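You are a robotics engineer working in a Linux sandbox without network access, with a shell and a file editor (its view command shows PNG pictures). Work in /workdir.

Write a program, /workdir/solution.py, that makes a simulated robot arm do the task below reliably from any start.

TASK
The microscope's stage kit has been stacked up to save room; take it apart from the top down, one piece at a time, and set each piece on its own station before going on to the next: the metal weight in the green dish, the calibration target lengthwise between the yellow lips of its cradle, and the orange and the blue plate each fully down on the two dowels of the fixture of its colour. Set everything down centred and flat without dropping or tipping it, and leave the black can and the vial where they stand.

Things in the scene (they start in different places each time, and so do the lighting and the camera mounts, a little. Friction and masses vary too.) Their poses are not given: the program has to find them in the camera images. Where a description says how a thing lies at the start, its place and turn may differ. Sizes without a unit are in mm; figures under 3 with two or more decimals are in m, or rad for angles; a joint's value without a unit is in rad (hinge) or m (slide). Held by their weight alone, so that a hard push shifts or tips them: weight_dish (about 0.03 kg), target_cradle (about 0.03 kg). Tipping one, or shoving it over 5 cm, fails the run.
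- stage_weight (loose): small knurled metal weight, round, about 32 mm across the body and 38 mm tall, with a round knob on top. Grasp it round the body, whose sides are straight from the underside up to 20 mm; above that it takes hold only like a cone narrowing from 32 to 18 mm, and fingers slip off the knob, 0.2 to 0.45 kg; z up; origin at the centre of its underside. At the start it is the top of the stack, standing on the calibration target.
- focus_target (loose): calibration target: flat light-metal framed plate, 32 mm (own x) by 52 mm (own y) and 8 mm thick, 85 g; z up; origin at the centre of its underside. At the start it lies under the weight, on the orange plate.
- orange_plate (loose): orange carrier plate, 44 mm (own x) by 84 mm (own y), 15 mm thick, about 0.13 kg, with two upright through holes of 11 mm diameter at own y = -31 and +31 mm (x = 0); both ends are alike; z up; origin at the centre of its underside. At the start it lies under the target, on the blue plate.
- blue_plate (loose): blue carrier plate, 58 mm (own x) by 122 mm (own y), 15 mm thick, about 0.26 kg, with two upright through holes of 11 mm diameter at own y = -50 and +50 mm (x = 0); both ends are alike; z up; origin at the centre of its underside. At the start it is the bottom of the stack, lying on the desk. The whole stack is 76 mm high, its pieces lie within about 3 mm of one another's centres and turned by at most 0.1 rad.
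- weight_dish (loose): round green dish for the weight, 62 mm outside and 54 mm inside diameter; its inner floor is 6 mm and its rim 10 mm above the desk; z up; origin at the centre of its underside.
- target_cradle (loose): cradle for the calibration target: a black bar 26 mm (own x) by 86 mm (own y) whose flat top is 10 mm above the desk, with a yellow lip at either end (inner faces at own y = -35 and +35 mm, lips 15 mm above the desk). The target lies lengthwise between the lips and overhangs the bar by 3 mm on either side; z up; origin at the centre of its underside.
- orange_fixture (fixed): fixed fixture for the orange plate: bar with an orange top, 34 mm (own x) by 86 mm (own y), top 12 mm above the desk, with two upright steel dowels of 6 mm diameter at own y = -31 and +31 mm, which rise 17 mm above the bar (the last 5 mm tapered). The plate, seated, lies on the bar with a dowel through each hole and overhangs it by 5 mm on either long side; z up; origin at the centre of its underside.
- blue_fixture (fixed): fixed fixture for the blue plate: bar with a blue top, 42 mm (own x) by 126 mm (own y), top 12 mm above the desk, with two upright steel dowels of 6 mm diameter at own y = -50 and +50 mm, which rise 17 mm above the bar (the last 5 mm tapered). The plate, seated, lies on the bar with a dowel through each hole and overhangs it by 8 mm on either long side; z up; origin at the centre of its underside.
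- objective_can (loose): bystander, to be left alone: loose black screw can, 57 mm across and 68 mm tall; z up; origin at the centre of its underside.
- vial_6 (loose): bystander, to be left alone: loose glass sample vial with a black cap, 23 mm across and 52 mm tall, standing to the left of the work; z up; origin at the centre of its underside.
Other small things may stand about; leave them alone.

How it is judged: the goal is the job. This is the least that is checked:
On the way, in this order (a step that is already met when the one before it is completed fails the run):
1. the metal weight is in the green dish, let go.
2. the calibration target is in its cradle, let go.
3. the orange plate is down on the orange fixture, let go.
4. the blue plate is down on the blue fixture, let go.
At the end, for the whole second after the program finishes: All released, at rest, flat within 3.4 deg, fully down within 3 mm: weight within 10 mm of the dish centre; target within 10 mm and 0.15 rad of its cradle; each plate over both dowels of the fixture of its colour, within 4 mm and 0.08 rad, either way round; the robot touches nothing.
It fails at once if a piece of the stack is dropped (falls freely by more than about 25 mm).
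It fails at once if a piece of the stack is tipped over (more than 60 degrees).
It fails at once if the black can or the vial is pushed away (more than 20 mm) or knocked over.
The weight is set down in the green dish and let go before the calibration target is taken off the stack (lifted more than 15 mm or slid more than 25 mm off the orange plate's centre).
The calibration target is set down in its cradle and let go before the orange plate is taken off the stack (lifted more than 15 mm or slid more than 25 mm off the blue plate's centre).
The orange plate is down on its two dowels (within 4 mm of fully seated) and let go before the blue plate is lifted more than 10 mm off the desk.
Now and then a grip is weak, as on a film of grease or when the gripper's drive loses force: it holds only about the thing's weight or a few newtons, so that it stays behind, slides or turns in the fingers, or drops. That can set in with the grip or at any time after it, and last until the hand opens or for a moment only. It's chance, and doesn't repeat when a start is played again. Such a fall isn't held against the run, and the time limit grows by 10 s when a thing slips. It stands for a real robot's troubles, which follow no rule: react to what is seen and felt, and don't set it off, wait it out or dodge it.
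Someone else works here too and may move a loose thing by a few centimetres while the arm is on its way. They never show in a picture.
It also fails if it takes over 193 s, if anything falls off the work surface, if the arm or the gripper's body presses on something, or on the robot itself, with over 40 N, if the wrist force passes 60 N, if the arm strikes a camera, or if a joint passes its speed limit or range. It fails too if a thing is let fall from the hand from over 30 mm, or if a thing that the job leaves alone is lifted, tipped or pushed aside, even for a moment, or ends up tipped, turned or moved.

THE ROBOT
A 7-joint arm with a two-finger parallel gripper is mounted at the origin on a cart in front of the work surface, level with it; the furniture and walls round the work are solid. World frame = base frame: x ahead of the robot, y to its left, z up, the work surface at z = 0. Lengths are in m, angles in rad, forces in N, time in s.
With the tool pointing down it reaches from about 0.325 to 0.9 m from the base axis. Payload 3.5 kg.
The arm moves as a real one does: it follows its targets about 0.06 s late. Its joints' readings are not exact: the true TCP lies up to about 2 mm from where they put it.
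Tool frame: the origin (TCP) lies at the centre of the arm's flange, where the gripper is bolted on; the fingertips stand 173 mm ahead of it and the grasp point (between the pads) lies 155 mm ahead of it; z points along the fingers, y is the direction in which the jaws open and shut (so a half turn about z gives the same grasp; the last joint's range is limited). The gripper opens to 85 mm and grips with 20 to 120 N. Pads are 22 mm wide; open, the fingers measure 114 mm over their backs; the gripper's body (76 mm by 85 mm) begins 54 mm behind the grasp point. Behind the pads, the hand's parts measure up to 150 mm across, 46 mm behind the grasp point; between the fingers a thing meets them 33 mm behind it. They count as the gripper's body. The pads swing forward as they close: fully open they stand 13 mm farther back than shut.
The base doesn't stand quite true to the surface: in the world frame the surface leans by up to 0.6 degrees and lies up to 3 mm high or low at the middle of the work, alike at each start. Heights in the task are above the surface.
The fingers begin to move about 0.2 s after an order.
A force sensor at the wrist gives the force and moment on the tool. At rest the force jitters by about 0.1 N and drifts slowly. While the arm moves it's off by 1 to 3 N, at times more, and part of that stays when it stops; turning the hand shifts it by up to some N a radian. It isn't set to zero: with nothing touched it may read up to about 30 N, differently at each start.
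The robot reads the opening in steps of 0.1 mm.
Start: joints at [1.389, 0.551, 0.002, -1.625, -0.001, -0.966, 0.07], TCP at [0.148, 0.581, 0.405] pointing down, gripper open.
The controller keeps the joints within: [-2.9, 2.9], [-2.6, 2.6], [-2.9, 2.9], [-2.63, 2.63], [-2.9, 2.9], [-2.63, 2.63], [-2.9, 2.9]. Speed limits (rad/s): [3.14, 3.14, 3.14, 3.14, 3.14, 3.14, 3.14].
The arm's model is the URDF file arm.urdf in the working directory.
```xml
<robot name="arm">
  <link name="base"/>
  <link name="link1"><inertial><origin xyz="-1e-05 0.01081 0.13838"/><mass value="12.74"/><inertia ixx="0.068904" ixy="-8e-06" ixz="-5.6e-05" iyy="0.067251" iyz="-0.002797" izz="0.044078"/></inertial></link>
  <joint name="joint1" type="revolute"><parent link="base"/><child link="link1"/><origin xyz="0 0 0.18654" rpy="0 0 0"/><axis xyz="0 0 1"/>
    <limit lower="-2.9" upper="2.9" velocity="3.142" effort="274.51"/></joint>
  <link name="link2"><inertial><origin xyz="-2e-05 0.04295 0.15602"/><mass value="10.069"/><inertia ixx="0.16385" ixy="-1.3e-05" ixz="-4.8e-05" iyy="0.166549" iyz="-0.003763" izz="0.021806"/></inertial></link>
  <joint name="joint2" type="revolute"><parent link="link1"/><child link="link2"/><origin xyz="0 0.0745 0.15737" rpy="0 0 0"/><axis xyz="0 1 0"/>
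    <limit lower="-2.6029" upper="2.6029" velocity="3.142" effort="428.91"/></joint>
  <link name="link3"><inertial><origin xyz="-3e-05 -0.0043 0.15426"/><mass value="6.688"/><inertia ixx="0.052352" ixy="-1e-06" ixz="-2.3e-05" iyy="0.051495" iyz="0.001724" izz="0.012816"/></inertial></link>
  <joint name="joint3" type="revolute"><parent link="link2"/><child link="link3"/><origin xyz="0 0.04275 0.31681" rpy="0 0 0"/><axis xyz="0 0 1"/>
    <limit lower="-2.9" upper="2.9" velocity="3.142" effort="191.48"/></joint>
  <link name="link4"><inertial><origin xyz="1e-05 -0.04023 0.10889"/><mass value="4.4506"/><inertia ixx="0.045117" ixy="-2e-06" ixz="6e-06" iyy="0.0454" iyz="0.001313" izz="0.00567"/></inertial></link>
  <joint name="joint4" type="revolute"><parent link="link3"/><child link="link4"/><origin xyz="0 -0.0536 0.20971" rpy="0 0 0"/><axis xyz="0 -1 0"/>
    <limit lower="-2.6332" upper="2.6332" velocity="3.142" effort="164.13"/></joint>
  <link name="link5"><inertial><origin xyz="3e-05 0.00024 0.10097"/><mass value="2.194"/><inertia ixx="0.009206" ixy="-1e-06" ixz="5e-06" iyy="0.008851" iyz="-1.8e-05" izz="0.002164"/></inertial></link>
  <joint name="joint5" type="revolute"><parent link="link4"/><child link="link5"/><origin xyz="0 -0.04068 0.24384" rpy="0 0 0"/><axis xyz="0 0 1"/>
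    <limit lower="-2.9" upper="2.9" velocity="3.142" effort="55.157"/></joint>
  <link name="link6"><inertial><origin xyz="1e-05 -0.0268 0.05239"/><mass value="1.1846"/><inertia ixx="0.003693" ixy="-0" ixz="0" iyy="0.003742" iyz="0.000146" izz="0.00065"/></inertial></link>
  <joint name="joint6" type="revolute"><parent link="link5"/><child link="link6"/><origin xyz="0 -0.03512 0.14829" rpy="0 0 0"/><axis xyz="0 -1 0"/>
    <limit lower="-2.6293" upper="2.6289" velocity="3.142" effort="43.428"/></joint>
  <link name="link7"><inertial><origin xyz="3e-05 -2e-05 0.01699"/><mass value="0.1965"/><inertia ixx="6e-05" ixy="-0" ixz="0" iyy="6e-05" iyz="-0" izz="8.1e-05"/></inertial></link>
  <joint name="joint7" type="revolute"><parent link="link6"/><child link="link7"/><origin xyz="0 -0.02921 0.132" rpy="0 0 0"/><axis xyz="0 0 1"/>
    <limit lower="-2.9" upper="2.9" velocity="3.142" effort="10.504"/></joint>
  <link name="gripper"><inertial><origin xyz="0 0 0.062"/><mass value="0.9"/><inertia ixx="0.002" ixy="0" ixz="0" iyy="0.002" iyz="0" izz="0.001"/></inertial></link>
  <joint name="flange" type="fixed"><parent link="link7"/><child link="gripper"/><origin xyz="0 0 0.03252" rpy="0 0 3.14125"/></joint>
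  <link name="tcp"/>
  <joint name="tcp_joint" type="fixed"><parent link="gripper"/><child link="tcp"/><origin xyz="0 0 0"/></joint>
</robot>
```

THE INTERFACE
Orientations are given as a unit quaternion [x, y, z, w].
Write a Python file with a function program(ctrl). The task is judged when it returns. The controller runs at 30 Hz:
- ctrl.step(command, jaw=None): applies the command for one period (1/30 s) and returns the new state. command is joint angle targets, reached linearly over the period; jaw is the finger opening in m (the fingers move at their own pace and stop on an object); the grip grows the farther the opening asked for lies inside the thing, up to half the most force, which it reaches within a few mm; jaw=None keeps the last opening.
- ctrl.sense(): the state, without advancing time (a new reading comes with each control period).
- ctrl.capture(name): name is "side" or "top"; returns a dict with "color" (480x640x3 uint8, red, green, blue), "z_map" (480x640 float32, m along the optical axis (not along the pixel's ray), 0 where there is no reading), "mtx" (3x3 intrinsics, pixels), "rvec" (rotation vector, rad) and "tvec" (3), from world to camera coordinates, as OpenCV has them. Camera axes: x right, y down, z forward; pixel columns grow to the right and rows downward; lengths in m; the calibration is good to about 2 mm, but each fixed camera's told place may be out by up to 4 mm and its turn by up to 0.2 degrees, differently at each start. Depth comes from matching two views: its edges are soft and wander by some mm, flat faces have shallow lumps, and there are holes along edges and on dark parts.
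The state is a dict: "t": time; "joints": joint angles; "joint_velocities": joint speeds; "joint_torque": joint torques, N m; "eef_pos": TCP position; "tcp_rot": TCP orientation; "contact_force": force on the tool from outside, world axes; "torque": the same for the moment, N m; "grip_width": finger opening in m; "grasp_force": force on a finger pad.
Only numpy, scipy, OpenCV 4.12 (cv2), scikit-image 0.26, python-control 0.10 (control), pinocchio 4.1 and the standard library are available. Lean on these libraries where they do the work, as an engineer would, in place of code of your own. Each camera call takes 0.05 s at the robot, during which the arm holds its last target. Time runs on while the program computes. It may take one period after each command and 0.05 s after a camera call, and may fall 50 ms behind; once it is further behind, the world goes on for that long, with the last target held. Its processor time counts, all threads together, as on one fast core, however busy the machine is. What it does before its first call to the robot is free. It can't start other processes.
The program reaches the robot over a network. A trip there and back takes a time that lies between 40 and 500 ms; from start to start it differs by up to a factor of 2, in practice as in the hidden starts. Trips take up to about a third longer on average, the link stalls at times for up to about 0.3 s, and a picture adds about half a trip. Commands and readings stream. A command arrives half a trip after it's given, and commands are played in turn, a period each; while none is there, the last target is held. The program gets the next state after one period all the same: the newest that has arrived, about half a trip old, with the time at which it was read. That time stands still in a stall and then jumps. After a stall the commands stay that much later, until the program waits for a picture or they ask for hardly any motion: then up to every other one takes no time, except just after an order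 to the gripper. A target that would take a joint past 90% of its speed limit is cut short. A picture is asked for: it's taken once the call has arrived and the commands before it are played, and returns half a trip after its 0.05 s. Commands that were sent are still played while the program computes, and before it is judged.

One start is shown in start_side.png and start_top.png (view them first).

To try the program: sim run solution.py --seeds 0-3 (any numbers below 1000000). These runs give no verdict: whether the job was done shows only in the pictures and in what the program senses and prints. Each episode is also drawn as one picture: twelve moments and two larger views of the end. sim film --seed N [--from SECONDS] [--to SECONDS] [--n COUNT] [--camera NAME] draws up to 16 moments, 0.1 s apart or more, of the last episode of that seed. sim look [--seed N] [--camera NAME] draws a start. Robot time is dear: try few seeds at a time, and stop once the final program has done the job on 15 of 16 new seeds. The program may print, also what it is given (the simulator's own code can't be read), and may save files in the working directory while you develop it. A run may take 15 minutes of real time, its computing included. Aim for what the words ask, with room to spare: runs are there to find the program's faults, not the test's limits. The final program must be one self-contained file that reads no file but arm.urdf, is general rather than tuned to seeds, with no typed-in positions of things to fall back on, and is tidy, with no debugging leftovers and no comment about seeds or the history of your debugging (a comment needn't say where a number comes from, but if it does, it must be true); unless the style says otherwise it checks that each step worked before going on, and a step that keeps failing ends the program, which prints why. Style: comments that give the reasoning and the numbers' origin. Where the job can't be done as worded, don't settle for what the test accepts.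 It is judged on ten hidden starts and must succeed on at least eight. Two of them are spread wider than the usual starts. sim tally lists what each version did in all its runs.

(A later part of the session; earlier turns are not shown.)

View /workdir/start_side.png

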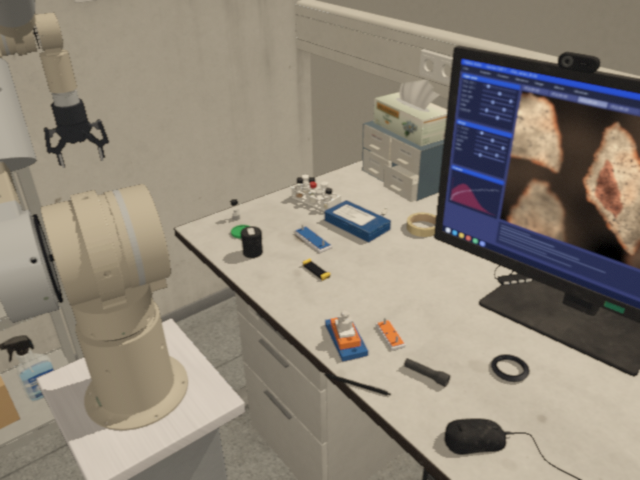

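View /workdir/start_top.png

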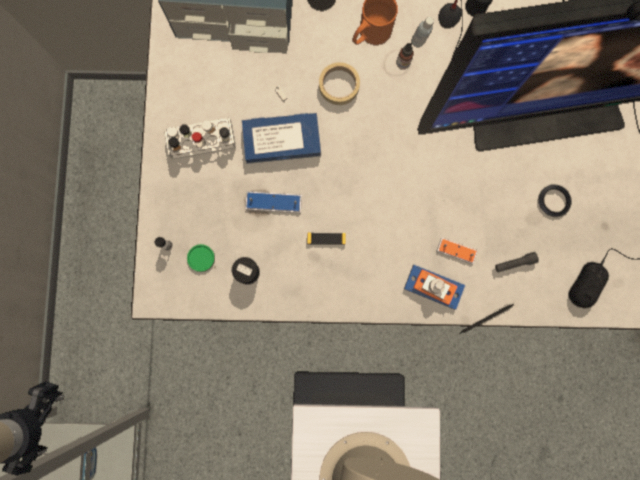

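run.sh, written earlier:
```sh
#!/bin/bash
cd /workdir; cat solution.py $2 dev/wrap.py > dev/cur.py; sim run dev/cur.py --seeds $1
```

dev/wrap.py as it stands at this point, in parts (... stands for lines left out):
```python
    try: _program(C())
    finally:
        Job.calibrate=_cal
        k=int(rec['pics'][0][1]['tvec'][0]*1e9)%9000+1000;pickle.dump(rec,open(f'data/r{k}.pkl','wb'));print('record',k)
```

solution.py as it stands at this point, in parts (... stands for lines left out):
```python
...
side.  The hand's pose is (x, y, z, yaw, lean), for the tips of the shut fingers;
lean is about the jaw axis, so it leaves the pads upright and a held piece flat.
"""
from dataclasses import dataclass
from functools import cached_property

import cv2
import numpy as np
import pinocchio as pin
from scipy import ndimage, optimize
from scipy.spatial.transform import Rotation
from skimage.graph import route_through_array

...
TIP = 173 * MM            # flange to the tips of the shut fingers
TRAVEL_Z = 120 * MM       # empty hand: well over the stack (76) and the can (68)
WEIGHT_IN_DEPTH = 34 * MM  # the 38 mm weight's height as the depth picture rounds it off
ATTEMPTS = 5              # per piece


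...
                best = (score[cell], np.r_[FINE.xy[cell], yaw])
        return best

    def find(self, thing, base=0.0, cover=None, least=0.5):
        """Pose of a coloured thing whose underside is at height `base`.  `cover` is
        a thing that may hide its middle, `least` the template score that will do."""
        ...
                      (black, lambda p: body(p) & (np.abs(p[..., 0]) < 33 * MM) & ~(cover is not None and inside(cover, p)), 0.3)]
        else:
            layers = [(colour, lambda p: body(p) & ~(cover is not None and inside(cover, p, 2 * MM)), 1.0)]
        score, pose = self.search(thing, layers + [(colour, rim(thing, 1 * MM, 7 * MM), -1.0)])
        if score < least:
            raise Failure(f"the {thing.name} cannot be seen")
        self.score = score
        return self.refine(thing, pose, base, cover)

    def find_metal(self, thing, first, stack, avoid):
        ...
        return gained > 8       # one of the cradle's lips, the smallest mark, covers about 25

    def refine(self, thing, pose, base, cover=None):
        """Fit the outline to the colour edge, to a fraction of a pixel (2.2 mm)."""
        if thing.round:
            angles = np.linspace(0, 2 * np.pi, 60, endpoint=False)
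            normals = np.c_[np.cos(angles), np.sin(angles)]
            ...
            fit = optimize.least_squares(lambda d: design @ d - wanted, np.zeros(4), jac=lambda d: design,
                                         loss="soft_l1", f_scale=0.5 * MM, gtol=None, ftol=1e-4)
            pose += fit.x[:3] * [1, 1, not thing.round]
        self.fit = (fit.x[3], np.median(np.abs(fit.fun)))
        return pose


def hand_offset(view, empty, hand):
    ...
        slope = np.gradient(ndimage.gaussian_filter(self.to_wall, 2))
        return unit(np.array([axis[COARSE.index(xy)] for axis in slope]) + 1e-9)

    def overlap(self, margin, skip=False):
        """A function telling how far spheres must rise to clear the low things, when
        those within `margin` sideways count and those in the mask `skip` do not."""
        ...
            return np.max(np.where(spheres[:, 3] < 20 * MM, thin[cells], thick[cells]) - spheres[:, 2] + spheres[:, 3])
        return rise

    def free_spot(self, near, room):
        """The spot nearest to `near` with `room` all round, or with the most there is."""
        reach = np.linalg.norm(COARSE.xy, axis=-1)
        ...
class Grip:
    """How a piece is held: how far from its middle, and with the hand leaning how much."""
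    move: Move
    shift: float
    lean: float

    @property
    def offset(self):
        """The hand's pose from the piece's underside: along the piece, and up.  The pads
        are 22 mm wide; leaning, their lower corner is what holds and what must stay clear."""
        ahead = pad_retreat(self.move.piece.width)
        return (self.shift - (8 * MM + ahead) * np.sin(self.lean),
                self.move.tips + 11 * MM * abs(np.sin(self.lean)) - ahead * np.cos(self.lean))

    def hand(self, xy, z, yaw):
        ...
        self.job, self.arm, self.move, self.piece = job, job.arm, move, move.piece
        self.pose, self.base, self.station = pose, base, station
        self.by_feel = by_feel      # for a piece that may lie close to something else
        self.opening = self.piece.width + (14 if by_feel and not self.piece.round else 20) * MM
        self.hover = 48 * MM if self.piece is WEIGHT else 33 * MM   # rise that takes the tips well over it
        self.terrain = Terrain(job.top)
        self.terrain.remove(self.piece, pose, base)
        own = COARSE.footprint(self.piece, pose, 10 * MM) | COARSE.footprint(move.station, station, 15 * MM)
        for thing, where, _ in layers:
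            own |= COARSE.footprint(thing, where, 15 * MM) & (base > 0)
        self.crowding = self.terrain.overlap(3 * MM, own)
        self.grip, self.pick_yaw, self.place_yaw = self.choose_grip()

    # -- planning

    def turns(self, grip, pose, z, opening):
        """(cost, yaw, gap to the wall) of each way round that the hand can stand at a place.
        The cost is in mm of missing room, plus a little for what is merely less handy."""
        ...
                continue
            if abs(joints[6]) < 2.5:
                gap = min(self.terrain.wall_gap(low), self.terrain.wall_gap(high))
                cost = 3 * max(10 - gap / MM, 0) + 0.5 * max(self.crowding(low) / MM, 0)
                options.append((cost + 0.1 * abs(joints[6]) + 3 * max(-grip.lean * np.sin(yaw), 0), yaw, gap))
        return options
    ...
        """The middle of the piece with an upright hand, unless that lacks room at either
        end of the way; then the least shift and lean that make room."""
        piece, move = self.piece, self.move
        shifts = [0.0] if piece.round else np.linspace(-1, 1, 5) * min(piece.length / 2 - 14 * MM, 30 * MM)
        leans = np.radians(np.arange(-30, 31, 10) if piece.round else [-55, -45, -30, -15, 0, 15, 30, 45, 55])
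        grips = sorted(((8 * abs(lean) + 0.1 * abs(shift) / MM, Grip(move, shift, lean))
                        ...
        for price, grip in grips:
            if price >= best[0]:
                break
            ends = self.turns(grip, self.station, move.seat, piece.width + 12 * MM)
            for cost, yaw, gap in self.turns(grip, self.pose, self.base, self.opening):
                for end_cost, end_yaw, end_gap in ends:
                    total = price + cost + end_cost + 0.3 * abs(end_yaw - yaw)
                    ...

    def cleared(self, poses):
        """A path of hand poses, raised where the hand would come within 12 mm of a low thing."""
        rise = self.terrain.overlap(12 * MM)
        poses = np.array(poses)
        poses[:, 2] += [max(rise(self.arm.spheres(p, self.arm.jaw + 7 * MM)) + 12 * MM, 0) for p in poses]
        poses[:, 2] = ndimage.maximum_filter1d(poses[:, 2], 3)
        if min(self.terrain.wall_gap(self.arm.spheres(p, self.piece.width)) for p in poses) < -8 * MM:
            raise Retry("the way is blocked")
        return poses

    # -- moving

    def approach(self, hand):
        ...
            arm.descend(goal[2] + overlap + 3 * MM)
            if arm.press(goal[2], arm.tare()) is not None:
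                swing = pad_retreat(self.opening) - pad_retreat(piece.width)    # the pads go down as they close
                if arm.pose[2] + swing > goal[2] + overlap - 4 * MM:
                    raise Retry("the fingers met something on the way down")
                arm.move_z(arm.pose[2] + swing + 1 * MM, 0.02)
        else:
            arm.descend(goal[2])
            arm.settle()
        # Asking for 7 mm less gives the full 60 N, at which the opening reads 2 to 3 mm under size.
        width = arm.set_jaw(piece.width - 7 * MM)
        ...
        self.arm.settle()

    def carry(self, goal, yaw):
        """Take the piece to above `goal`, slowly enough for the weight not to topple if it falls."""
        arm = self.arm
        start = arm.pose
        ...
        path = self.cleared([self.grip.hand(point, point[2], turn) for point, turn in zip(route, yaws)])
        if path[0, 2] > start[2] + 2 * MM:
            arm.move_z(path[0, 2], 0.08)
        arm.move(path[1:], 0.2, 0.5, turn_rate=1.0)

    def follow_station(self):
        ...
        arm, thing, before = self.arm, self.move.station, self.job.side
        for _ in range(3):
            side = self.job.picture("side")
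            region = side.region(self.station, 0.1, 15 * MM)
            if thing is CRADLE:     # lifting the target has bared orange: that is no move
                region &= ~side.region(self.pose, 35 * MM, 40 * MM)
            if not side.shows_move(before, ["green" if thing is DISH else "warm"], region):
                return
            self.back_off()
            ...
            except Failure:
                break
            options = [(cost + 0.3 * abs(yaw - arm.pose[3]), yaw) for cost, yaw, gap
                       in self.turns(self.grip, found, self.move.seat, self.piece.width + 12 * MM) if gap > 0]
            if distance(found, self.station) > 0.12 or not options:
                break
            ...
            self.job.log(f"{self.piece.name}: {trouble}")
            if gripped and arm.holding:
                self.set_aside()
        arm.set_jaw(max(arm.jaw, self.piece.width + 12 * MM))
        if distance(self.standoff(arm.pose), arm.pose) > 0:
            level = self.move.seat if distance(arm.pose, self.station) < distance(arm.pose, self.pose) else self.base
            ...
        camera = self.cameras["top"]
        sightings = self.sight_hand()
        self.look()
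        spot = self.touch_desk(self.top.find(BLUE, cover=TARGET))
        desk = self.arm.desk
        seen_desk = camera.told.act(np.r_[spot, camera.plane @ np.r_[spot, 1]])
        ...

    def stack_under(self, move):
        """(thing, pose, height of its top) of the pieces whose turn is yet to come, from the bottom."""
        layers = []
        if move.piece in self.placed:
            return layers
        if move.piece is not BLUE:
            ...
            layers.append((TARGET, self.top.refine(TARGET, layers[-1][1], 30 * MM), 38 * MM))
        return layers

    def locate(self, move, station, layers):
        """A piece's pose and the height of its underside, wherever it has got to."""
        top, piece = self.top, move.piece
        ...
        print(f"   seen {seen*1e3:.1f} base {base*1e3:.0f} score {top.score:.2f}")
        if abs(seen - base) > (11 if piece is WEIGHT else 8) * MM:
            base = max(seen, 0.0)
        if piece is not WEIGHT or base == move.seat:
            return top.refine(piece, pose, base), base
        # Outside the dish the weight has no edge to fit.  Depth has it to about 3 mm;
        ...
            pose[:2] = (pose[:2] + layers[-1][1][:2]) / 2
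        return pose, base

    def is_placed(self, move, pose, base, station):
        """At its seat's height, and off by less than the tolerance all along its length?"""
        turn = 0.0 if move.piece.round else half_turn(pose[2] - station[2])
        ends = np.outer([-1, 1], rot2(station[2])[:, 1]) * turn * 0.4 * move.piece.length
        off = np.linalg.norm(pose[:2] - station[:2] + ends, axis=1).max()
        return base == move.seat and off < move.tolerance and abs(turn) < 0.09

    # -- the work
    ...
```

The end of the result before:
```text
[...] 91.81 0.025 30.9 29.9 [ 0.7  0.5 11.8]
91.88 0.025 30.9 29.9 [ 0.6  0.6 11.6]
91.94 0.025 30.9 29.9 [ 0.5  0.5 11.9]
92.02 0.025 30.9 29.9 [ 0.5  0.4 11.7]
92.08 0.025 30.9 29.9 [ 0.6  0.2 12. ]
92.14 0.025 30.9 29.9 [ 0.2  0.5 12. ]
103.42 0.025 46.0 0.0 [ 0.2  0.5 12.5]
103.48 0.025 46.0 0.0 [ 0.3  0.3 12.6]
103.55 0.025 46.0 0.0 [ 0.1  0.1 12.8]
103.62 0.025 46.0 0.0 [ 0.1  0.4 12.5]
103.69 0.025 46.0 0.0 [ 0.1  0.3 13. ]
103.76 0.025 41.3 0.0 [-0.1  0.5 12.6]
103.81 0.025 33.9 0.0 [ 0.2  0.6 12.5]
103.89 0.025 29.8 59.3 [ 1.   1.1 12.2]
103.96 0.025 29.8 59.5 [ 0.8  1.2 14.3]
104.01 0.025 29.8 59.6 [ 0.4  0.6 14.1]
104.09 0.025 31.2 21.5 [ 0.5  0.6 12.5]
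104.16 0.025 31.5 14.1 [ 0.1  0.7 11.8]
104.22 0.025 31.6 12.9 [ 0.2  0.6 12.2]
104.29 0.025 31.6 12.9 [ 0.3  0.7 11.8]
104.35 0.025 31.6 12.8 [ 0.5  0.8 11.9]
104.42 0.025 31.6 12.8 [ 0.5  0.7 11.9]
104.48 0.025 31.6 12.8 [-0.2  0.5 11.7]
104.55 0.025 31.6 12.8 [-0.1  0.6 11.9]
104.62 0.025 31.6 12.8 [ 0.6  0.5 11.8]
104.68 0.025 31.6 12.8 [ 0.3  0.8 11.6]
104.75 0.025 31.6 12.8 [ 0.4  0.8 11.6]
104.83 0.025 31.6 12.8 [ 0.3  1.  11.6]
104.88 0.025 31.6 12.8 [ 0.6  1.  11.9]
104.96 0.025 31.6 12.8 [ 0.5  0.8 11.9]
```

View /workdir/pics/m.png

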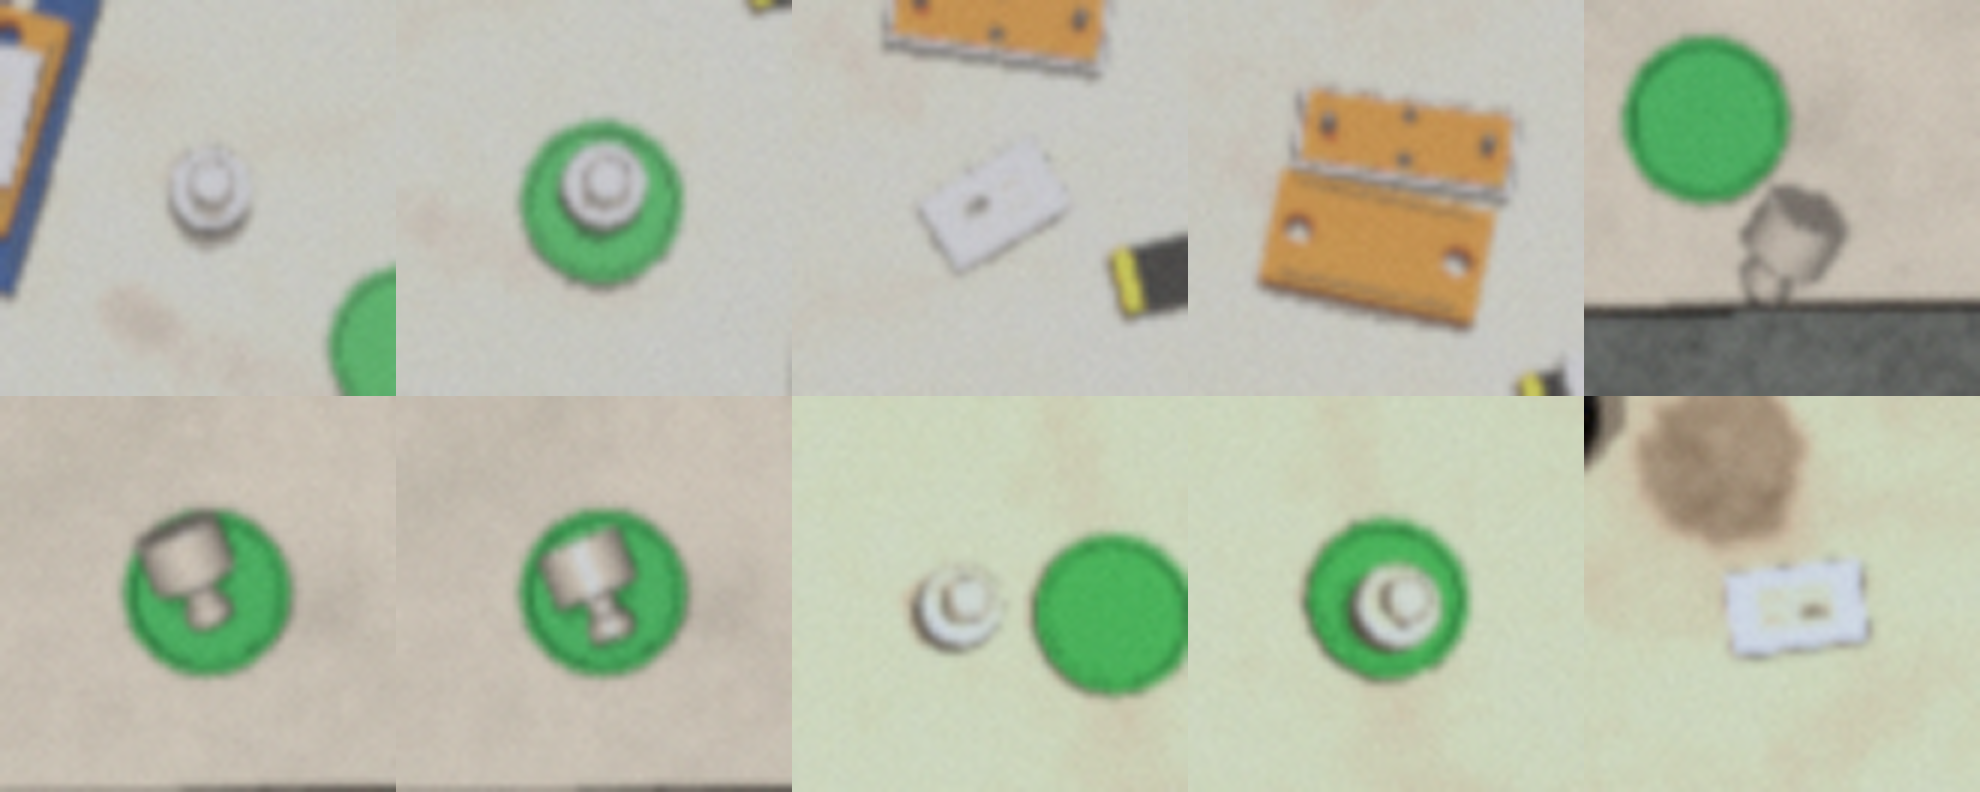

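```bash
cd /workdir; cat > dev/t4.py <<'E'
import pickle,sys,glob;sys.path.insert(0,'.')
from solution import *
np.set_printoptions(precision=2,suppress=True)
Z=np.zeros(FINE.shape,bool)
def go(tag,c,f0,f,base):
    v=View(c,f);p=v.find_metal(WEIGHT,View(c,f0),Z,Z);q=v.refine(WEIGHT,p,base)
    a=np.linspace(0,6.28,48);ring=lambda r:v.camera.sample(v.rgb,np.c_[q[:2]+r*np.c_[np.cos(a),np.sin(a)],np.full(48,base+.022)][None])[0]
    print(tag,p[:2]*1e3,(q-p)[:2]*1e3,np.array(v.fit)*1e3,'in',(tint(ring(.012),'green')>.2).mean().round(2))
for k,L in ((3219,[(30,0),(48,6)]),(5219,[(34,0),(54,6),(76,6)]),(1646,[(38,0),(59,6)])):
    r=pickle.load(open(f'data/s{k}.pkl','rb'));P={round(s['t']):f for n,f,s in r['pics'] if n=='top'};c=Camera(P[0])
    for t,b in L: go((k,t),c,P[0],P[t],b*1e-3)
for k in (5,6,3890,5481,2209,1876,7858,6437):
    r=pickle.load(open(f'data/r{k}.pkl','rb'));P=[f for n,f,s in r['pics'] if n=='top'];c=Camera(P[0]);go(k,c,P[0],P[-1],.006)
E
python dev/t4.py
cat > dev/a8.py <<'E'
import sys,pickle,glob; sys.path.insert(0,'.')
from solution import *
r=pickle.load(open('data/r2209.pkl','rb'));f0=r['pics'][0][1];c=Camera(f0);CAN=Thing('can','',.057,.057,.068,0,True);o=[];sc=[]
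for fn in sorted(glob.glob('looks/*')):
    I=cv2.imread(fn)[...,::-1].copy();c.white=np.median(I[170:310,160:520].reshape(-1,3),0).astype(np.float32);v=View(c,dict(f0,color=I))
    dark=1-ramp(v.plan(.06).max(-1),.4,.55);ok=(FINE.xy[...,0]>.35)&(FINE.xy[...,0]<.72)&(FINE.xy[...,1]>-.3)
    s,p=v.search(CAN,[(dark,rim(CAN,-.01,-.002),1),(dark,rim(CAN,.006,.012),-1)],ok);S=[]
    for a in ((BLUE,0,TARGET),(DISH,0,WEIGHT),(CRADLE,0,TARGET),(ORANGE_FIXTURE,),(BLUE_FIXTURE,),(ORANGE,.015,TARGET)):
        q=v.find(*a,least=0);S.append(v.score);l=np.abs((p[:2]-q[:2])@rot2(q[2]));o.append((round(np.hypot(*l),3),fn[6:9],a[0].name,l.round(3)))
    sc.append(S)
for x in sorted(o,key=lambda x:x[0])[:14]: print(x)
print(np.min(sc,0))
E
python dev/a8.py
```

```text
(3219, 30) [520.  92.] [ 3.65 -0.45] [-1.3   0.27] in 0.0
(3219, 48) [472.  12.] [0.25 3.36] [-0.43  0.24] in 0.0
(5219, 34) [358. 166.] [5.76 4.72] [0.64 0.62] in 0.0
(5219, 54) [418. 214.] [-2.36 -3.42] [-3.07  0.91] in 0.0
(5219, 76) [414. 212.] [-1.46 -2.78] [-2.41  0.86] in 0.15
(1646, 38) [510. -96.] [-4.4   0.54] [-2.87  0.38] in 0.0
(1646, 59) [ 500. -156.] [ 2.21 -0.43] [-0.39  0.14] in 0.0
5 [568. 364.] [0.13 1.23] [-0.15  0.28] in 0.0
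6 [514. 350.] [-1.3   1.01] [-0.42  0.11] in 0.0
3890 [ 444. -140.] [-0.49  3.83] [-0.24  0.19] in 0.0
5481 [ 588. -132.] [-0.62  1.45] [-0.37  0.18] in 0.0
2209 [616.  90.] [ 1.53 -0.01] [-0.5   0.19] in 0.0
1876 [668.  86.] [-0.11  0.44] [-0.44  0.2 ] in 0.0
7858 [644.  10.] [-0.73 -0.22] [-0.17  0.25] in 0.0
6437 [522. -46.] [2.05 2.68] [-0.57  0.11] in 0.0
(np.float64(0.073), '172', 'cradle', array([0.03 , 0.066]))
(np.float64(0.074), '125', 'blue fixture', array([0.004, 0.074]))
(np.float64(0.081), '129', 'blue fixture', array([0.016, 0.079]))
(np.float64(0.082), '105', 'cradle', array([0.029, 0.077]))
(np.float64(0.086), '160', 'blue fixture', array([0.033, 0.079]))
(np.float64(0.089), '122', 'dish', array([0.076, 0.046]))
(np.float64(0.089), '136', 'dish', array([0.038, 0.08 ]))
(np.float64(0.089), '140', 'cradle', array([0.006, 0.089]))
(np.float64(0.092), '177', 'cradle', array([0.002, 0.092]))
(np.float64(0.094), '175', 'cradle', array([0.043, 0.084]))
(np.float64(0.095), '156', 'dish', array([0.095, 0.008]))
(np.float64(0.095), '181', 'orange fixture', array([0.037, 0.088]))
(np.float64(0.097), '123', 'blue plate', array([0.004, 0.097]))
(np.float64(0.097), '123', 'orange plate', array([0.008, 0.097]))
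[0.5698566  0.93508273 0.8887372  0.9008247  0.82868636 0.6684165 ]
```

```bash
cd /workdir; python - <<'E'
s=open('solution.py').read()
def rep(a,b):
    global s
    assert s.count(a)==1,(a,s.count(a)); s=s.replace(a,b)
def cut(a,b,new):
    global s
    i=s.index(a);j=s.index(b,i);s=s[:i]+new+s[j:]
rep("ATTEMPTS = 5 ","ATTEMPTS = 6 ")
cut("    def overlap(self","    def free_spot",'''    def crowding(self, skip):
        """A function telling how much room spheres lack beside the low things outside the
        mask `skip`.  Flat things want 3 mm; those that could be tipped want 12 mm."""
        cells = ndimage.binary_opening(self.heights > 8 * MM) & ~skip      # under 8 mm is noise
        xy, heights = COARSE.xy[cells], self.heights[cells]
        wanted = 3 * MM + 9 * MM * ramp(heights, 20 * MM, 45 * MM)

        def lack(spheres):
            gaps = np.hypot(cdist(spheres[:, :2], xy), np.maximum(spheres[:, 2:3] - heights, 0)) - spheres[:, 3:]
            return np.max(wanted - gaps, initial=0.0)
        return lack

    def rise_over(self, path, margin):
        """How far each set of spheres along a path must rise to pass the low things by `margin`."""
        heights = np.where(self.heights < 8 * MM, -1.0, self.heights)
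        thin, thick = spread(heights, 14 * MM + margin), spread(heights, 40 * MM + margin)
        cells = COARSE.index(path)
        under = np.where(path[..., 3] < 20 * MM, thin[cells], thick[cells])
        return np.max(under + margin - path[..., 2] + path[..., 3], axis=-1).clip(0)

''')
rep("from scipy.spatial.transform","from scipy.spatial.distance import cdist\nfrom scipy.spatial.transform")
cut("        own = COARSE.footprint(self.piece, pose, 10","        self.grip, self.pick_yaw",'''        # What the piece lies on is meant to be close to the fingers; all else is in the way.
        under = [(thing, where) for thing, where, height in layers + [(move.station, station, move.seat)] if height <= base]
        own = COARSE.footprint(self.piece, pose, 8 * MM)
        for thing, where in under:
            own |= COARSE.footprint(thing, where, 15 * MM)
        self.crowding_at_piece = self.terrain.crowding(own)
        self.crowding_at_station = self.terrain.crowding(own | COARSE.footprint(move.station, station, 15 * MM))
''')
rep("def turns(self, grip, pose, z, opening):","def turns(self, grip, pose, z, opening, crowding):")
rep("0.5 * max(self.crowding(low) / MM, 0)","1.5 * crowding(low) / MM")
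rep("move.seat, piece.width + 12 * MM)","move.seat, self.released, self.crowding_at_station)")
rep("self.turns(grip, self.pose, self.base, self.opening)","self.turns(grip, self.pose, self.base, self.opening, self.crowding_at_piece)")
rep("self.move.seat, self.piece.width + 12 * MM) if gap > 0]","self.move.seat, self.released, self.crowding_at_station) if gap > 0]")
rep("arm.set_jaw(max(arm.jaw, self.piece.width + 12 * MM))","arm.set_jaw(max(arm.jaw, self.released))")
rep("        self.hover = 48","        self.released = self.piece.width + 10 * MM\n        self.hover = 48")
rep("(14 if by_feel and not self.piece.round else 20) * MM","(22 if self.piece.round else 12 if by_feel else 16) * MM")
rep("np.linspace(-1, 1, 5) * min(piece.length / 2 - 14 * MM, 30 * MM)","np.linspace(-1, 1, 7) * (piece.length / 2 - 14 * MM)")
cut("        rise = self.terrain.overlap(12","        return poses\n",'''        poses = np.array(poses)
        spheres = np.array([self.arm.spheres(p, max(self.arm.jaw, self.piece.width)) for p in poses])
        z = ndimage.maximum_filter1d(poses[:, 2] + self.terrain.rise_over(spheres, 12 * MM), 3)
        spheres[..., 2] += (z - poses[:, 2])[:, None]
        poses[:, 2] = z
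        if self.terrain.wall_gap(np.vstack(spheres)) < -8 * MM:
            raise Retry("the way is blocked")
''')
# shallow grip
rep('''    shift: float
    lean: float
''','''    shift: float
    lean: float
    high: float = 0.0     # by how much something kept the fingers from going all the way down
''')
rep("self.move.tips + 11 * MM","self.move.tips + self.high + 11 * MM")
cut("                if arm.pose[2] + swing > goal","        else:\n            arm.descend(goal[2])",'''                self.grip = replace(self.grip, high=arm.pose[2] + swing + 0.3 * MM - goal[2])
                if self.grip.high > overlap - (5 if piece.round else 1.5) * MM:
                    raise Retry("the fingers met something on the way down")
                arm.move_z(goal[2] + self.grip.high, 0.02)
''')
rep("import dataclass\n","import dataclass, replace\n")
rep("arm.move(path[1:], 0.2, 0.5, turn_rate=1.0)","arm.move(path[1:], 0.13 if self.piece is WEIGHT else 0.2, 0.5, turn_rate=1.0)")
rep('''"""Take the piece to above `goal`, slowly enough for the weight not to topple if it falls."""''','''"""Take the piece to above `goal`; the weight slowly, since it topples easily if it falls."""''')
rep('''            region = side.region(self.station, 0.1, 15 * MM)
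            if thing is CRADLE:     # lifting the target has bared orange: that is no move
                region &= ~side.region(self.pose, 35 * MM, 40 * MM)
''','''            # Colour that the piece itself had hidden is no sign of a move.
            hidden = side.region(self.pose, self.piece.length / 2 + 8 * MM, 40 * MM)
            region = side.region(self.station, 0.1, 15 * MM) & ~hidden
''')
# refine returns misfit
rep('''"""Fit the outline to the colour edge, to a fraction of a pixel (2.2 mm)."""''','''"""Fit the outline to the colour edge, to a fraction of a pixel (2.2 mm).
        Returns the pose and the median distance left between outline and edge."""''')
rep('''        self.fit = (fit.x[3], np.median(np.abs(fit.fun)))
        return pose
''','''        return pose, np.median(np.abs(fit.fun))
''')
rep("return self.refine(thing, pose, base, cover)","return self.refine(thing, pose, base, cover)[0]")
rep("def find(self, thing, base=0.0, cover=None, least=0.5):","def find(self, thing, base=0.0, cover=None, least=0.5, allowed=True):")
rep("layers + [(colour, rim(thing, 1 * MM, 7 * MM), -1.0)])\n        if score < least","layers + [(colour, rim(thing, 1 * MM, 7 * MM), -1.0)], allowed)\n        if score < least")
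cut("        layers = []\n        if move.piece in self.placed","    def locate",'''        if move.piece is BLUE or move.piece in self.placed:
            return []
        # A half-hidden plate could be taken for its fixture.
        elsewhere = ~np.any([FINE.footprint(*fixture) for fixture in self.fixtures.items()], axis=0)
        if move.piece is ORANGE:
            return [(BLUE, self.top.find(BLUE, cover=TARGET, allowed=elsewhere), 15 * MM)]
        orange = self.top.find(ORANGE, 15 * MM, cover=TARGET, allowed=elsewhere)
        layers = [(BLUE, orange, 15 * MM), (ORANGE, orange, 30 * MM)]      # the two lie within 3 mm
        if move.piece is WEIGHT:
            layers.append((TARGET, self.top.refine(TARGET, orange, 30 * MM)[0], 38 * MM))
        return layers

''')
rep("self.touch_desk(self.top.find(BLUE, cover=TARGET))","self.touch_desk(self.top.find(ORANGE, 15 * MM, cover=TARGET))")
cut("        if piece is not WEIGHT or base == move.seat:","    def is_placed",'''        if piece is WEIGHT and base == move.level:
            # On the target the weight has no edge to fit.  Depth has it to about 5 mm,
            # so the target's middle, if it agrees, counts for more.
            middle = layers[-1][1]
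            return (0.7 * middle + 0.3 * pose if distance(pose, middle) < 9 * MM else pose), base
        fitted, misfit = top.refine(piece, pose, base)
        print(f"   misfit {misfit*1e3:.2f}")
        # Upright, the weight fits its circle to 0.3 mm; on its side, to about 0.9 mm.
        if piece is WEIGHT and misfit > 0.6 * MM:
            if base == move.seat and distance(pose, station) < 20 * MM:
                raise Failure("the weight seems to lie on its side in the dish")
            return pose, base
        return fitted, base

''')
rep('''        return base == move.seat and off < move.tolerance and abs(turn) < 0.09''','''        slack = 1.2 if move.piece in self.placed else 1.0      # noise must not undo an earlier verdict
        return base == move.seat and off < slack * move.tolerance and abs(turn) < slack * 0.09''')
open('solution.py','w').write(s)
w=open('dev/wrap.py').read()
w=w.replace("pickle.dump(rec,open(f'data/r{k}.pkl','wb'))","P=rec['pics'];rec['pics']=P[:24];pickle.dump(rec,open(f'data/r{k}.pkl','wb'));pickle.dump(P[24:50],open(f'data/x{k}.pkl','wb'))")
open('dev/wrap.py','w').write(w)
E
rm data/r1646.pkl data/r3219.pkl data/r5219.pkl; python dev/t3.py .06; time dev/run.sh 125,129,172,151 | grep -v "gain 0"
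```

```text
0.11235926385598737
105 weight [ 0.67 -0.09  1.32] [0.64 0.06 0.  ]   grip 1.5 (0.0, np.float64(-0.17)) [-0.14  0.1   0.03]
        plan 0.11s move 9.8s gap 29 z 36 [1.39 0.84 0.02 2.03 0.   0.97 0.11] 1.4750168046298984
105 target [ 0.67 -0.09  1.32] [0.49 0.15 1.74]   grip 7.8 (np.float64(0.012000000000000002), np.float64(0.79)) [1.32 1.74 0.01]
        plan 0.30s move 10.3s gap 14 z 36 [1.39 1.42 0.71 2.04 0.   1.1  1.38] 1.9395983374480041
105 orange plate [ 0.67 -0.09  1.32] [0.51 0.42 1.6 ]   grip 7.3 (np.float64(0.028000000000000004), np.float64(0.52)) [1.32 1.6  0.02]
        plan 0.26s move 11.7s gap 17 z 44 [1.39 1.25 0.52 2.01 0.   1.37 1.33] 1.6044848087826782
105 blue plate [ 0.67 -0.09  1.32] [ 0.46 -0.02  1.58]   grip 5.1 (np.float64(0.047), np.float64(0.0)) [1.32 1.58 0.01]
        plan 0.11s move 8.1s gap 12 z 44 [1.39 0.98 0.   2.13 0.   0.97 1.43] 1.7985801476543084
133 orange plate [0.43 0.   1.06] [ 0.69 -0.17  1.83]   grip 32.4 (np.float64(0.028000000000000004), np.float64(0.96)) [1.06 1.83 0.  ]
        plan 0.33s move 11.1s gap 4 z 44 [1.39 1.55 0.93 2.15 0.   1.22 2.01] 1.944233136914053
142 blue plate [ 0.52 -0.12  1.96] [ 0.68 -0.11  1.9 ]   grip 5.0 (np.float64(-0.047), np.float64(0.0)) [-1.19 -1.25  0.02]
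        plan 0.10s move 7.6s gap 17 z 44 [1.39 0.89 0.   2.1  0.   0.97 1.22] 1.5427238654416375
158 weight [0.42 0.41 0.06] [ 0.7  -0.08  0.  ]   grip 3.0 (0.0, np.float64(-0.35)) [-0.26 -0.11  0.02]
        plan 0.16s move 13.2s gap 17 z 44 [1.39 0.95 0.45 2.39 0.   0.97 1.33] 1.9999999155343766
163 weight [0.49 0.02 0.64] [ 0.69 -0.16  0.  ]   grip 1.5 (0.0, np.float64(-0.17)) [ 0.05 -0.23  0.02]
        plan 0.11s move 10.8s gap 17 z 44 [1.39 0.87 0.05 2.19 0.   0.97 0.19] 1.5423730394588298
169 target [0.52 0.04 0.56] [ 0.69 -0.1   1.45]   grip 22.8 (np.float64(0.012000000000000002), np.float64(0.79)) [0.56 1.45 0.01]
        plan 0.30s move 10.0s gap 10 z 44 [1.39 1.41 0.75 2.07 0.   1.54 1.52] 1.953572842167599
180 weight [0.51 0.17 2.99] [ 0.69 -0.05  0.  ]   grip 1.5 (0.0, np.float64(-0.17)) [-0.2  -0.08  0.03]
        plan 0.10s move 11.4s gap 25 z 44 [1.39 0.84 0.17 2.3  0.   0.97 0.71] 1.4039650424059091
185 weight [0.45 0.21 1.71] [ 0.69 -0.15  0.  ]   grip 1.5 (0.0, np.float64(-0.17)) [-0.09 -0.22  0.02]
        plan 0.10s move 12.2s gap 18 z 44 [1.39 0.86 0.18 2.3  0.   0.97 0.69] 1.5409175994856417
seed 125: ran (87.83 s, 7.88 s of it while the program computed)
  peaks (forces smoothed over 0.04 s; joint_speed as a share of its limit): {'wrist_N': 22.03, 'joint_speed': 0.65}; upsets: ['weight_dish was moved 32 mm at 4.4 s']
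  printed:
      19.7 s  camera fitted to the hand within 0.3 mm
       seen 32.3 base 38 score 1.19
       [ 0.5536 -0.0069  1.3856] [ 0.5281 -0.1589  0.    ]
       grip 0.1 (0.0, np.float64(0.0)) [-0.012 -0.292  0.129]
       contact [-0.4876922   0.96215284  9.91772394] 0.3
       seen 5.8 base 6 score 0.89
       misfit 0.13
       [ 0.5277 -0.1587  0.    ] [ 0.5281 -0.1589  0.    ]
      35.9 s  the weight is in place, 0.4 mm off centre
       seen 29.1 base 30 score 0.62
       misfit 0.12
       [ 0.5533 -0.0065  1.9795] [0.4309 0.1549 1.7402]
       grip 0.4 (np.float64(0.0), np.float64(0.0)) [-1.162 -1.401  0.146]
       contact [-1.58302778  1.60581327 11.8782577 ] 0.6
       seen 10.7 base 10 score 0.73
       misfit 0.31
       [0.4311 0.1549 1.7469] [0.4309 0.1549 1.7383]
      50.4 s  the target is in place, 0.2 mm off centre
       seen 12.9 base 15 score 0.95
       misfit 0.23
       [ 0.5527 -0.0077  1.9404] [0.4625 0.014  1.8331]
       grip 0.3 (np.float64(0.0), np.float64(0.0)) [-1.201 -1.309  0.141]
       contact [-0.4487809   1.12719339  4.4139401 ] 0.5
       seen 13.5 base 12 score 0.98
       misfit 0.23
       [0.4629 0.0135 1.8355] [0.4625 0.014  1.8331]
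      66.7 s  the orange plate is in place, 0.6 mm off centre
       seen -1.1 base 0 score 0.91
       misfit 0.17
       [ 0.5537 -0.0091  1.8864] [0.5154 0.3287 1.3494]
       grip 5.1 (np.float64(-0.047), np.float64(0.0)) [1.886 1.349 0.102]
       contact [-0.47424411  0.4728016   4.23810318] 0.5
       seen 11.4 base 12 score 0.95
       misfit 0.23
       [0.5149 0.3294 1.3513] [0.5154 0.3287 1.3494]
      85.1 s  the blue plate is in place, 0.8 mm off centre
       seen 5.3 base 6 score 0.87
       misfit 0.14
       [ 0.5277 -0.1587  0.    ] [ 0.528  -0.1589  0.    ]
      85.1 s  the weight is in place, 0.4 mm off centre
       seen 9.4 base 10 score 0.72
       misfit 0.27
       [0.4312 0.1549 1.7423] [0.4309 0.1548 1.7388]
      85.1 s  the target is in place, 0.3 mm off centre
       seen 12.6 base 12 score 0.98
       misfit 0.24
       [0.4629 0.0136 1.835 ] [0.4625 0.014  1.8331]
      85.1 s  the orange plate is in place, 0.6 mm off centre
      85.1 s  done
    record 2647
seed 129: ran (111.02 s, 8.79 s of it while the program computed)
  peaks (forces smoothed over 0.04 s; joint_speed as a share of its limit): {'wrist_N': 21.64, 'joint_speed': 0.65}
  printed:
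      19.6 s  camera fitted to the hand within 0.4 mm
       seen 38.6 base 38 score 1.21
       [0.5154 0.0739 1.8953] [0.435  0.0122 0.    ]
       grip 0.1 (0.0, np.float64(0.0)) [0.142 0.028 0.215]
      25.9 s  weight: the grip gave way
       seen 38.1 base 38 score 1.17
       [0.5148 0.0745 1.8958] [0.435  0.0122 0.    ]
       grip 0.1 (0.0, np.float64(0.0)) [0.144 0.028 0.214]
      37.0 s  weight: the grip gave way
       seen 36.7 base 38 score 1.19
       [0.5148 0.0751 1.8952] [0.435  0.0122 0.    ]
       grip 0.1 (0.0, np.float64(0.0)) [0.145 0.028 0.214]
       contact [-1.32767283  1.72573074 11.21016002] 0.3
       seen 7.1 base 6 score 0.94
       misfit 0.25
       [0.4352 0.0124 0.    ] [0.435  0.0122 0.    ]
      58.3 s  the weight is in place, 0.3 mm off centre
       seen 31.9 base 30 score 0.77
       misfit 0.11
       [0.5152 0.0747 2.7081] [ 0.513  -0.1767  1.9027]
       grip 0.4 (np.float64(0.0), np.float64(0.0)) [-0.433 -1.239  0.138]
       contact [-0.32546582  1.36313657  8.04385927] 0.3
       seen 11.9 base 10 score 0.72
       misfit 0.30
       [ 0.5136 -0.1771  1.907 ] [ 0.513  -0.1767  1.9014]
      72.6 s  the target is in place, 0.7 mm off centre
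       seen 15.7 base 15 score 0.94
       misfit 0.12
       [0.5162 0.073  2.6594] [ 0.6398 -0.051   1.472 ]
       grip 0.6 (np.float64(0.0), np.float64(0.0)) [-0.482 -1.67   0.03 ]
       contact [0.18731973 0.78897183 3.84716484] 0.2
       seen 12.0 base 12 score 0.90
       misfit 0.13
       [ 0.6399 -0.0514  1.4707] [ 0.6398 -0.051   1.472 ]
      90.3 s  the orange plate is in place, 0.4 mm off centre
       seen -0.2 base 0 score 0.91
       misfit 0.24
       [0.5172 0.0723 2.6777] [0.5311 0.3323 1.8488]
       grip 3.7 (np.float64(-0.03133333333333334), np.float64(0.0)) [-0.464 -1.293  0.248]
       contact [-0.68789788  0.2947372   7.05952462] 0.3
       seen 12.6 base 12 score 0.95
       misfit 0.15
       [0.5305 0.3321 1.8522] [0.5311 0.3323 1.8488]
     108.3 s  the blue plate is in place, 0.7 mm off centre
       seen 8.5 base 6 score 0.96
       misfit 0.26
       [0.4352 0.0124 0.    ] [0.435  0.0122 0.    ]
     108.3 s  the weight is in place, 0.4 mm off centre
       seen 12.2 base 10 score 0.68
       misfit 0.31
       [ 0.5136 -0.1771  1.9077] [ 0.513  -0.1767  1.9014]
     108.3 s  the target is in place, 0.8 mm off centre
       seen 12.5 base 12 score 0.90
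       misfit 0.11
       [ 0.6399 -0.0514  1.4705] [ 0.6398 -0.051   1.472 ]
     108.3 s  the orange plate is in place, 0.4 mm off centre
     108.3 s  done
    record 1644
seed 172: ran (127.18 s, 10.15 s of it while the program computed)
  peaks (forces smoothed over 0.04 s; joint_speed as a share of its limit): {'wrist_N': 30.55, 'joint_speed': 0.64}; upsets: ['weight_dish was moved 19 mm at 1.5 s']
  printed:
      20.6 s  camera fitted to the hand within 0.1 mm
       seen 37.5 base 38 score 1.11
       [ 0.5226 -0.0531  1.2229] [0.5541 0.282  0.    ]
       grip 0.1 (0.0, np.float64(0.0)) [0.422 0.471 0.155]
       contact [-0.92862628  0.09493648  1.98774856] -0.1
       seen 5.1 base 6 score 0.90
       misfit 0.15
       [0.5531 0.2822 0.    ] [0.554  0.2821 0.    ]
      38.5 s  the weight is in place, 1.0 mm off centre
       seen 30.8 base 30 score 0.76
       misfit 0.23
       [ 0.5219 -0.0544  1.7462] [0.53   0.1357 1.4934]
       grip 5.2 (np.float64(-0.012000000000000002), np.float64(-0.26)) [-1.395  1.493  0.158]
      45.9 s  target: the grip gave way
       seen 3.4 base 0 score 0.80
       misfit 0.16
       [ 0.4411 -0.0555  2.197 ] [0.53   0.1358 1.495 ]
       grip 4.6 (np.float64(-0.008000000000000002), np.float64(-0.26)) [-0.945  1.495  0.191]
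      63.4 s  target: the grip gave way
       seen 1.4 base 0 score 0.81
       misfit 0.13
       [ 0.4416 -0.0555  2.2004] [0.53   0.1357 1.4939]
       grip 5.0 (np.float64(-0.012000000000000002), np.float64(-0.26)) [-0.941  1.494  0.192]
       contact [-3.73837062 -0.56870831 21.14636248] -0.2
       seen 10.6 base 10 score 0.77
       misfit 0.27
       [0.5305 0.1358 1.4901] [0.5299 0.1357 1.4943]
      89.9 s  the target is in place, 0.6 mm off centre
       seen 14.5 base 15 score 0.95
       misfit 0.13
       [ 0.5205 -0.0534  1.7031] [ 0.4773 -0.2068  1.6176]
       grip 0.3 (np.float64(0.0), np.float64(0.0)) [-1.438 -1.524  0.139]
       contact [-0.26803864  1.24615676 12.55803449] 0.7
       seen 11.7 base 12 score 0.92
       misfit 0.18
       [ 0.478  -0.2073  1.6179] [ 0.4773 -0.2068  1.6176]
     106.2 s  the orange plate is in place, 0.9 mm off centre
       seen -0.5 base 0 score 0.97
       misfit 0.16
       [ 0.5224 -0.0534  1.7135] [0.5441 0.4438 1.4359]
       grip 0.3 (np.float64(0.0), np.float64(0.0)) [1.714 1.436 0.135]
       contact [-2.79899794 -1.14013525 12.46350741] -0.6
       seen 12.9 base 12 score 0.94
       misfit 0.35
       [0.5432 0.4432 1.4384] [0.5441 0.4438 1.4359]
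     124.5 s  the blue plate is in place, 1.0 mm off centre
       seen 6.1 base 6 score 0.91
       misfit 0.14
       [0.5531 0.2822 0.    ] [0.5541 0.2821 0.    ]
     124.5 s  the weight is in place, 1.0 mm off centre
       seen 11.5 base 10 score 0.76
       misfit 0.32
       [0.5305 0.1357 1.4907] [0.53   0.1357 1.4939]
     124.5 s  the target is in place, 0.5 mm off centre
       seen 12.9 base 12 score 0.92
       misfit 0.19
       [ 0.478  -0.2073  1.6179] [ 0.4773 -0.2068  1.6176]
     124.5 s  the orange plate is in place, 0.9 mm off centre
     124.5 s  done
    record 5569
seed 151: ran (127.17 s, 8.79 s of it while the program computed)
  peaks (forces smoothed over 0.04 s; joint_speed as a share of its limit): {'wrist_N': 27.4, 'joint_speed': 0.69}
  printed:
      22.2 s  camera fitted to the hand within 0.6 mm
       seen 38.5 base 38 score 1.18
       [ 0.6193 -0.103   1.446 ] [0.4781 0.3666 0.    ]
       grip 0.1 (0.0, np.float64(0.0)) [0.359 0.654 0.059]
      28.5 s  weight: the grip gave way
       seen 35.9 base 38 score 1.20
       [ 0.6192 -0.103   1.4459] [0.4781 0.3666 0.    ]
       grip 0.1 (0.0, np.float64(0.0)) [0.359 0.654 0.058]
       contact [-2.65594529 -0.56939386 16.25046912] 1.0
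       seen 7.8 base 6 score 0.92
       misfit 0.35
       [0.478  0.3682 0.    ] [0.4781 0.3666 0.    ]
      54.7 s  the weight is in place, 1.6 mm off centre
       seen 29.2 base 30 score 0.74
       misfit 0.13
       [ 0.6198 -0.1026  2.0704] [0.4142 0.1251 1.8909]
       grip 0.3 (np.float64(0.0), np.float64(0.0)) [-1.071 -1.251  0.044]
       contact [-3.62940429  2.638484   25.99847941] 1.2
       seen 12.7 base 10 score 0.77
       misfit 0.13
       [0.4141 0.1247 1.8891] [0.4142 0.1251 1.8908]
      70.0 s  the target is in place, 0.4 mm off centre
       seen 14.3 base 15 score 0.90
       misfit 0.23
       [ 0.6206 -0.101   2.0123] [ 0.4223 -0.0476  1.8557]
       grip 0.3 (np.float64(0.0), np.float64(0.0)) [-1.129 -1.286  0.042]
      77.9 s  orange plate: the grip gave way
       seen -0.3 base 0 score 0.94
       misfit 0.23
       [ 0.4896 -0.0257  1.8538] [ 0.4223 -0.0476  1.8557]
       grip 0.3 (np.float64(0.0), np.float64(0.0)) [-1.288 -1.286  0.186]
       contact [-2.11881464  3.47013564 27.52381969] 0.4
       seen 11.9 base 12 score 0.97
       misfit 0.24
       [ 0.4224 -0.0478  1.8545] [ 0.4223 -0.0476  1.8557]
     106.1 s  the orange plate is in place, 0.2 mm off centre
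       seen -0.4 base 0 score 0.91
       misfit 0.27
       [ 0.6189 -0.101   2.0613] [0.6083 0.1884 1.7059]
       grip 0.4 (np.float64(0.0), np.float64(0.0)) [-1.08  -1.436  0.043]
       contact [-1.8432322   0.62275997 12.2291795 ] 1.0
       seen 12.6 base 12 score 0.95
       misfit 0.20
       [0.6078 0.1883 1.7078] [0.6083 0.1884 1.7059]
     124.5 s  the blue plate is in place, 0.5 mm off centre
       seen 3.7 base 6 score 0.86
       misfit 0.34
       [0.4781 0.3683 0.    ] [0.4781 0.3666 0.    ]
     124.5 s  the weight is in place, 1.7 mm off centre
       seen 9.3 base 10 score 0.80
       misfit 0.14
       [0.4141 0.1247 1.891 ] [0.4142 0.1251 1.8926]
     124.5 s  the target is in place, 0.4 mm off centre
       seen 12.6 base 12 score 0.97
       misfit 0.22
       [ 0.4224 -0.0478  1.8567] [ 0.4223 -0.0476  1.8557]
     124.5 s  the orange plate is in place, 0.2 mm off centre
     124.5 s  done
    record 7338
seed 125 drawn, picture: /workdir/pics/film_38_125.png
seed 129 drawn, picture: /workdir/pics/film_38_129.png
seed 151 drawn, picture: /workdir/pics/film_38_151.png
seed 172 drawn, picture: /workdir/pics/film_38_172.png
4 run

real	3m18.467s
user	0m0.043s
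sys	0m0.005s
```

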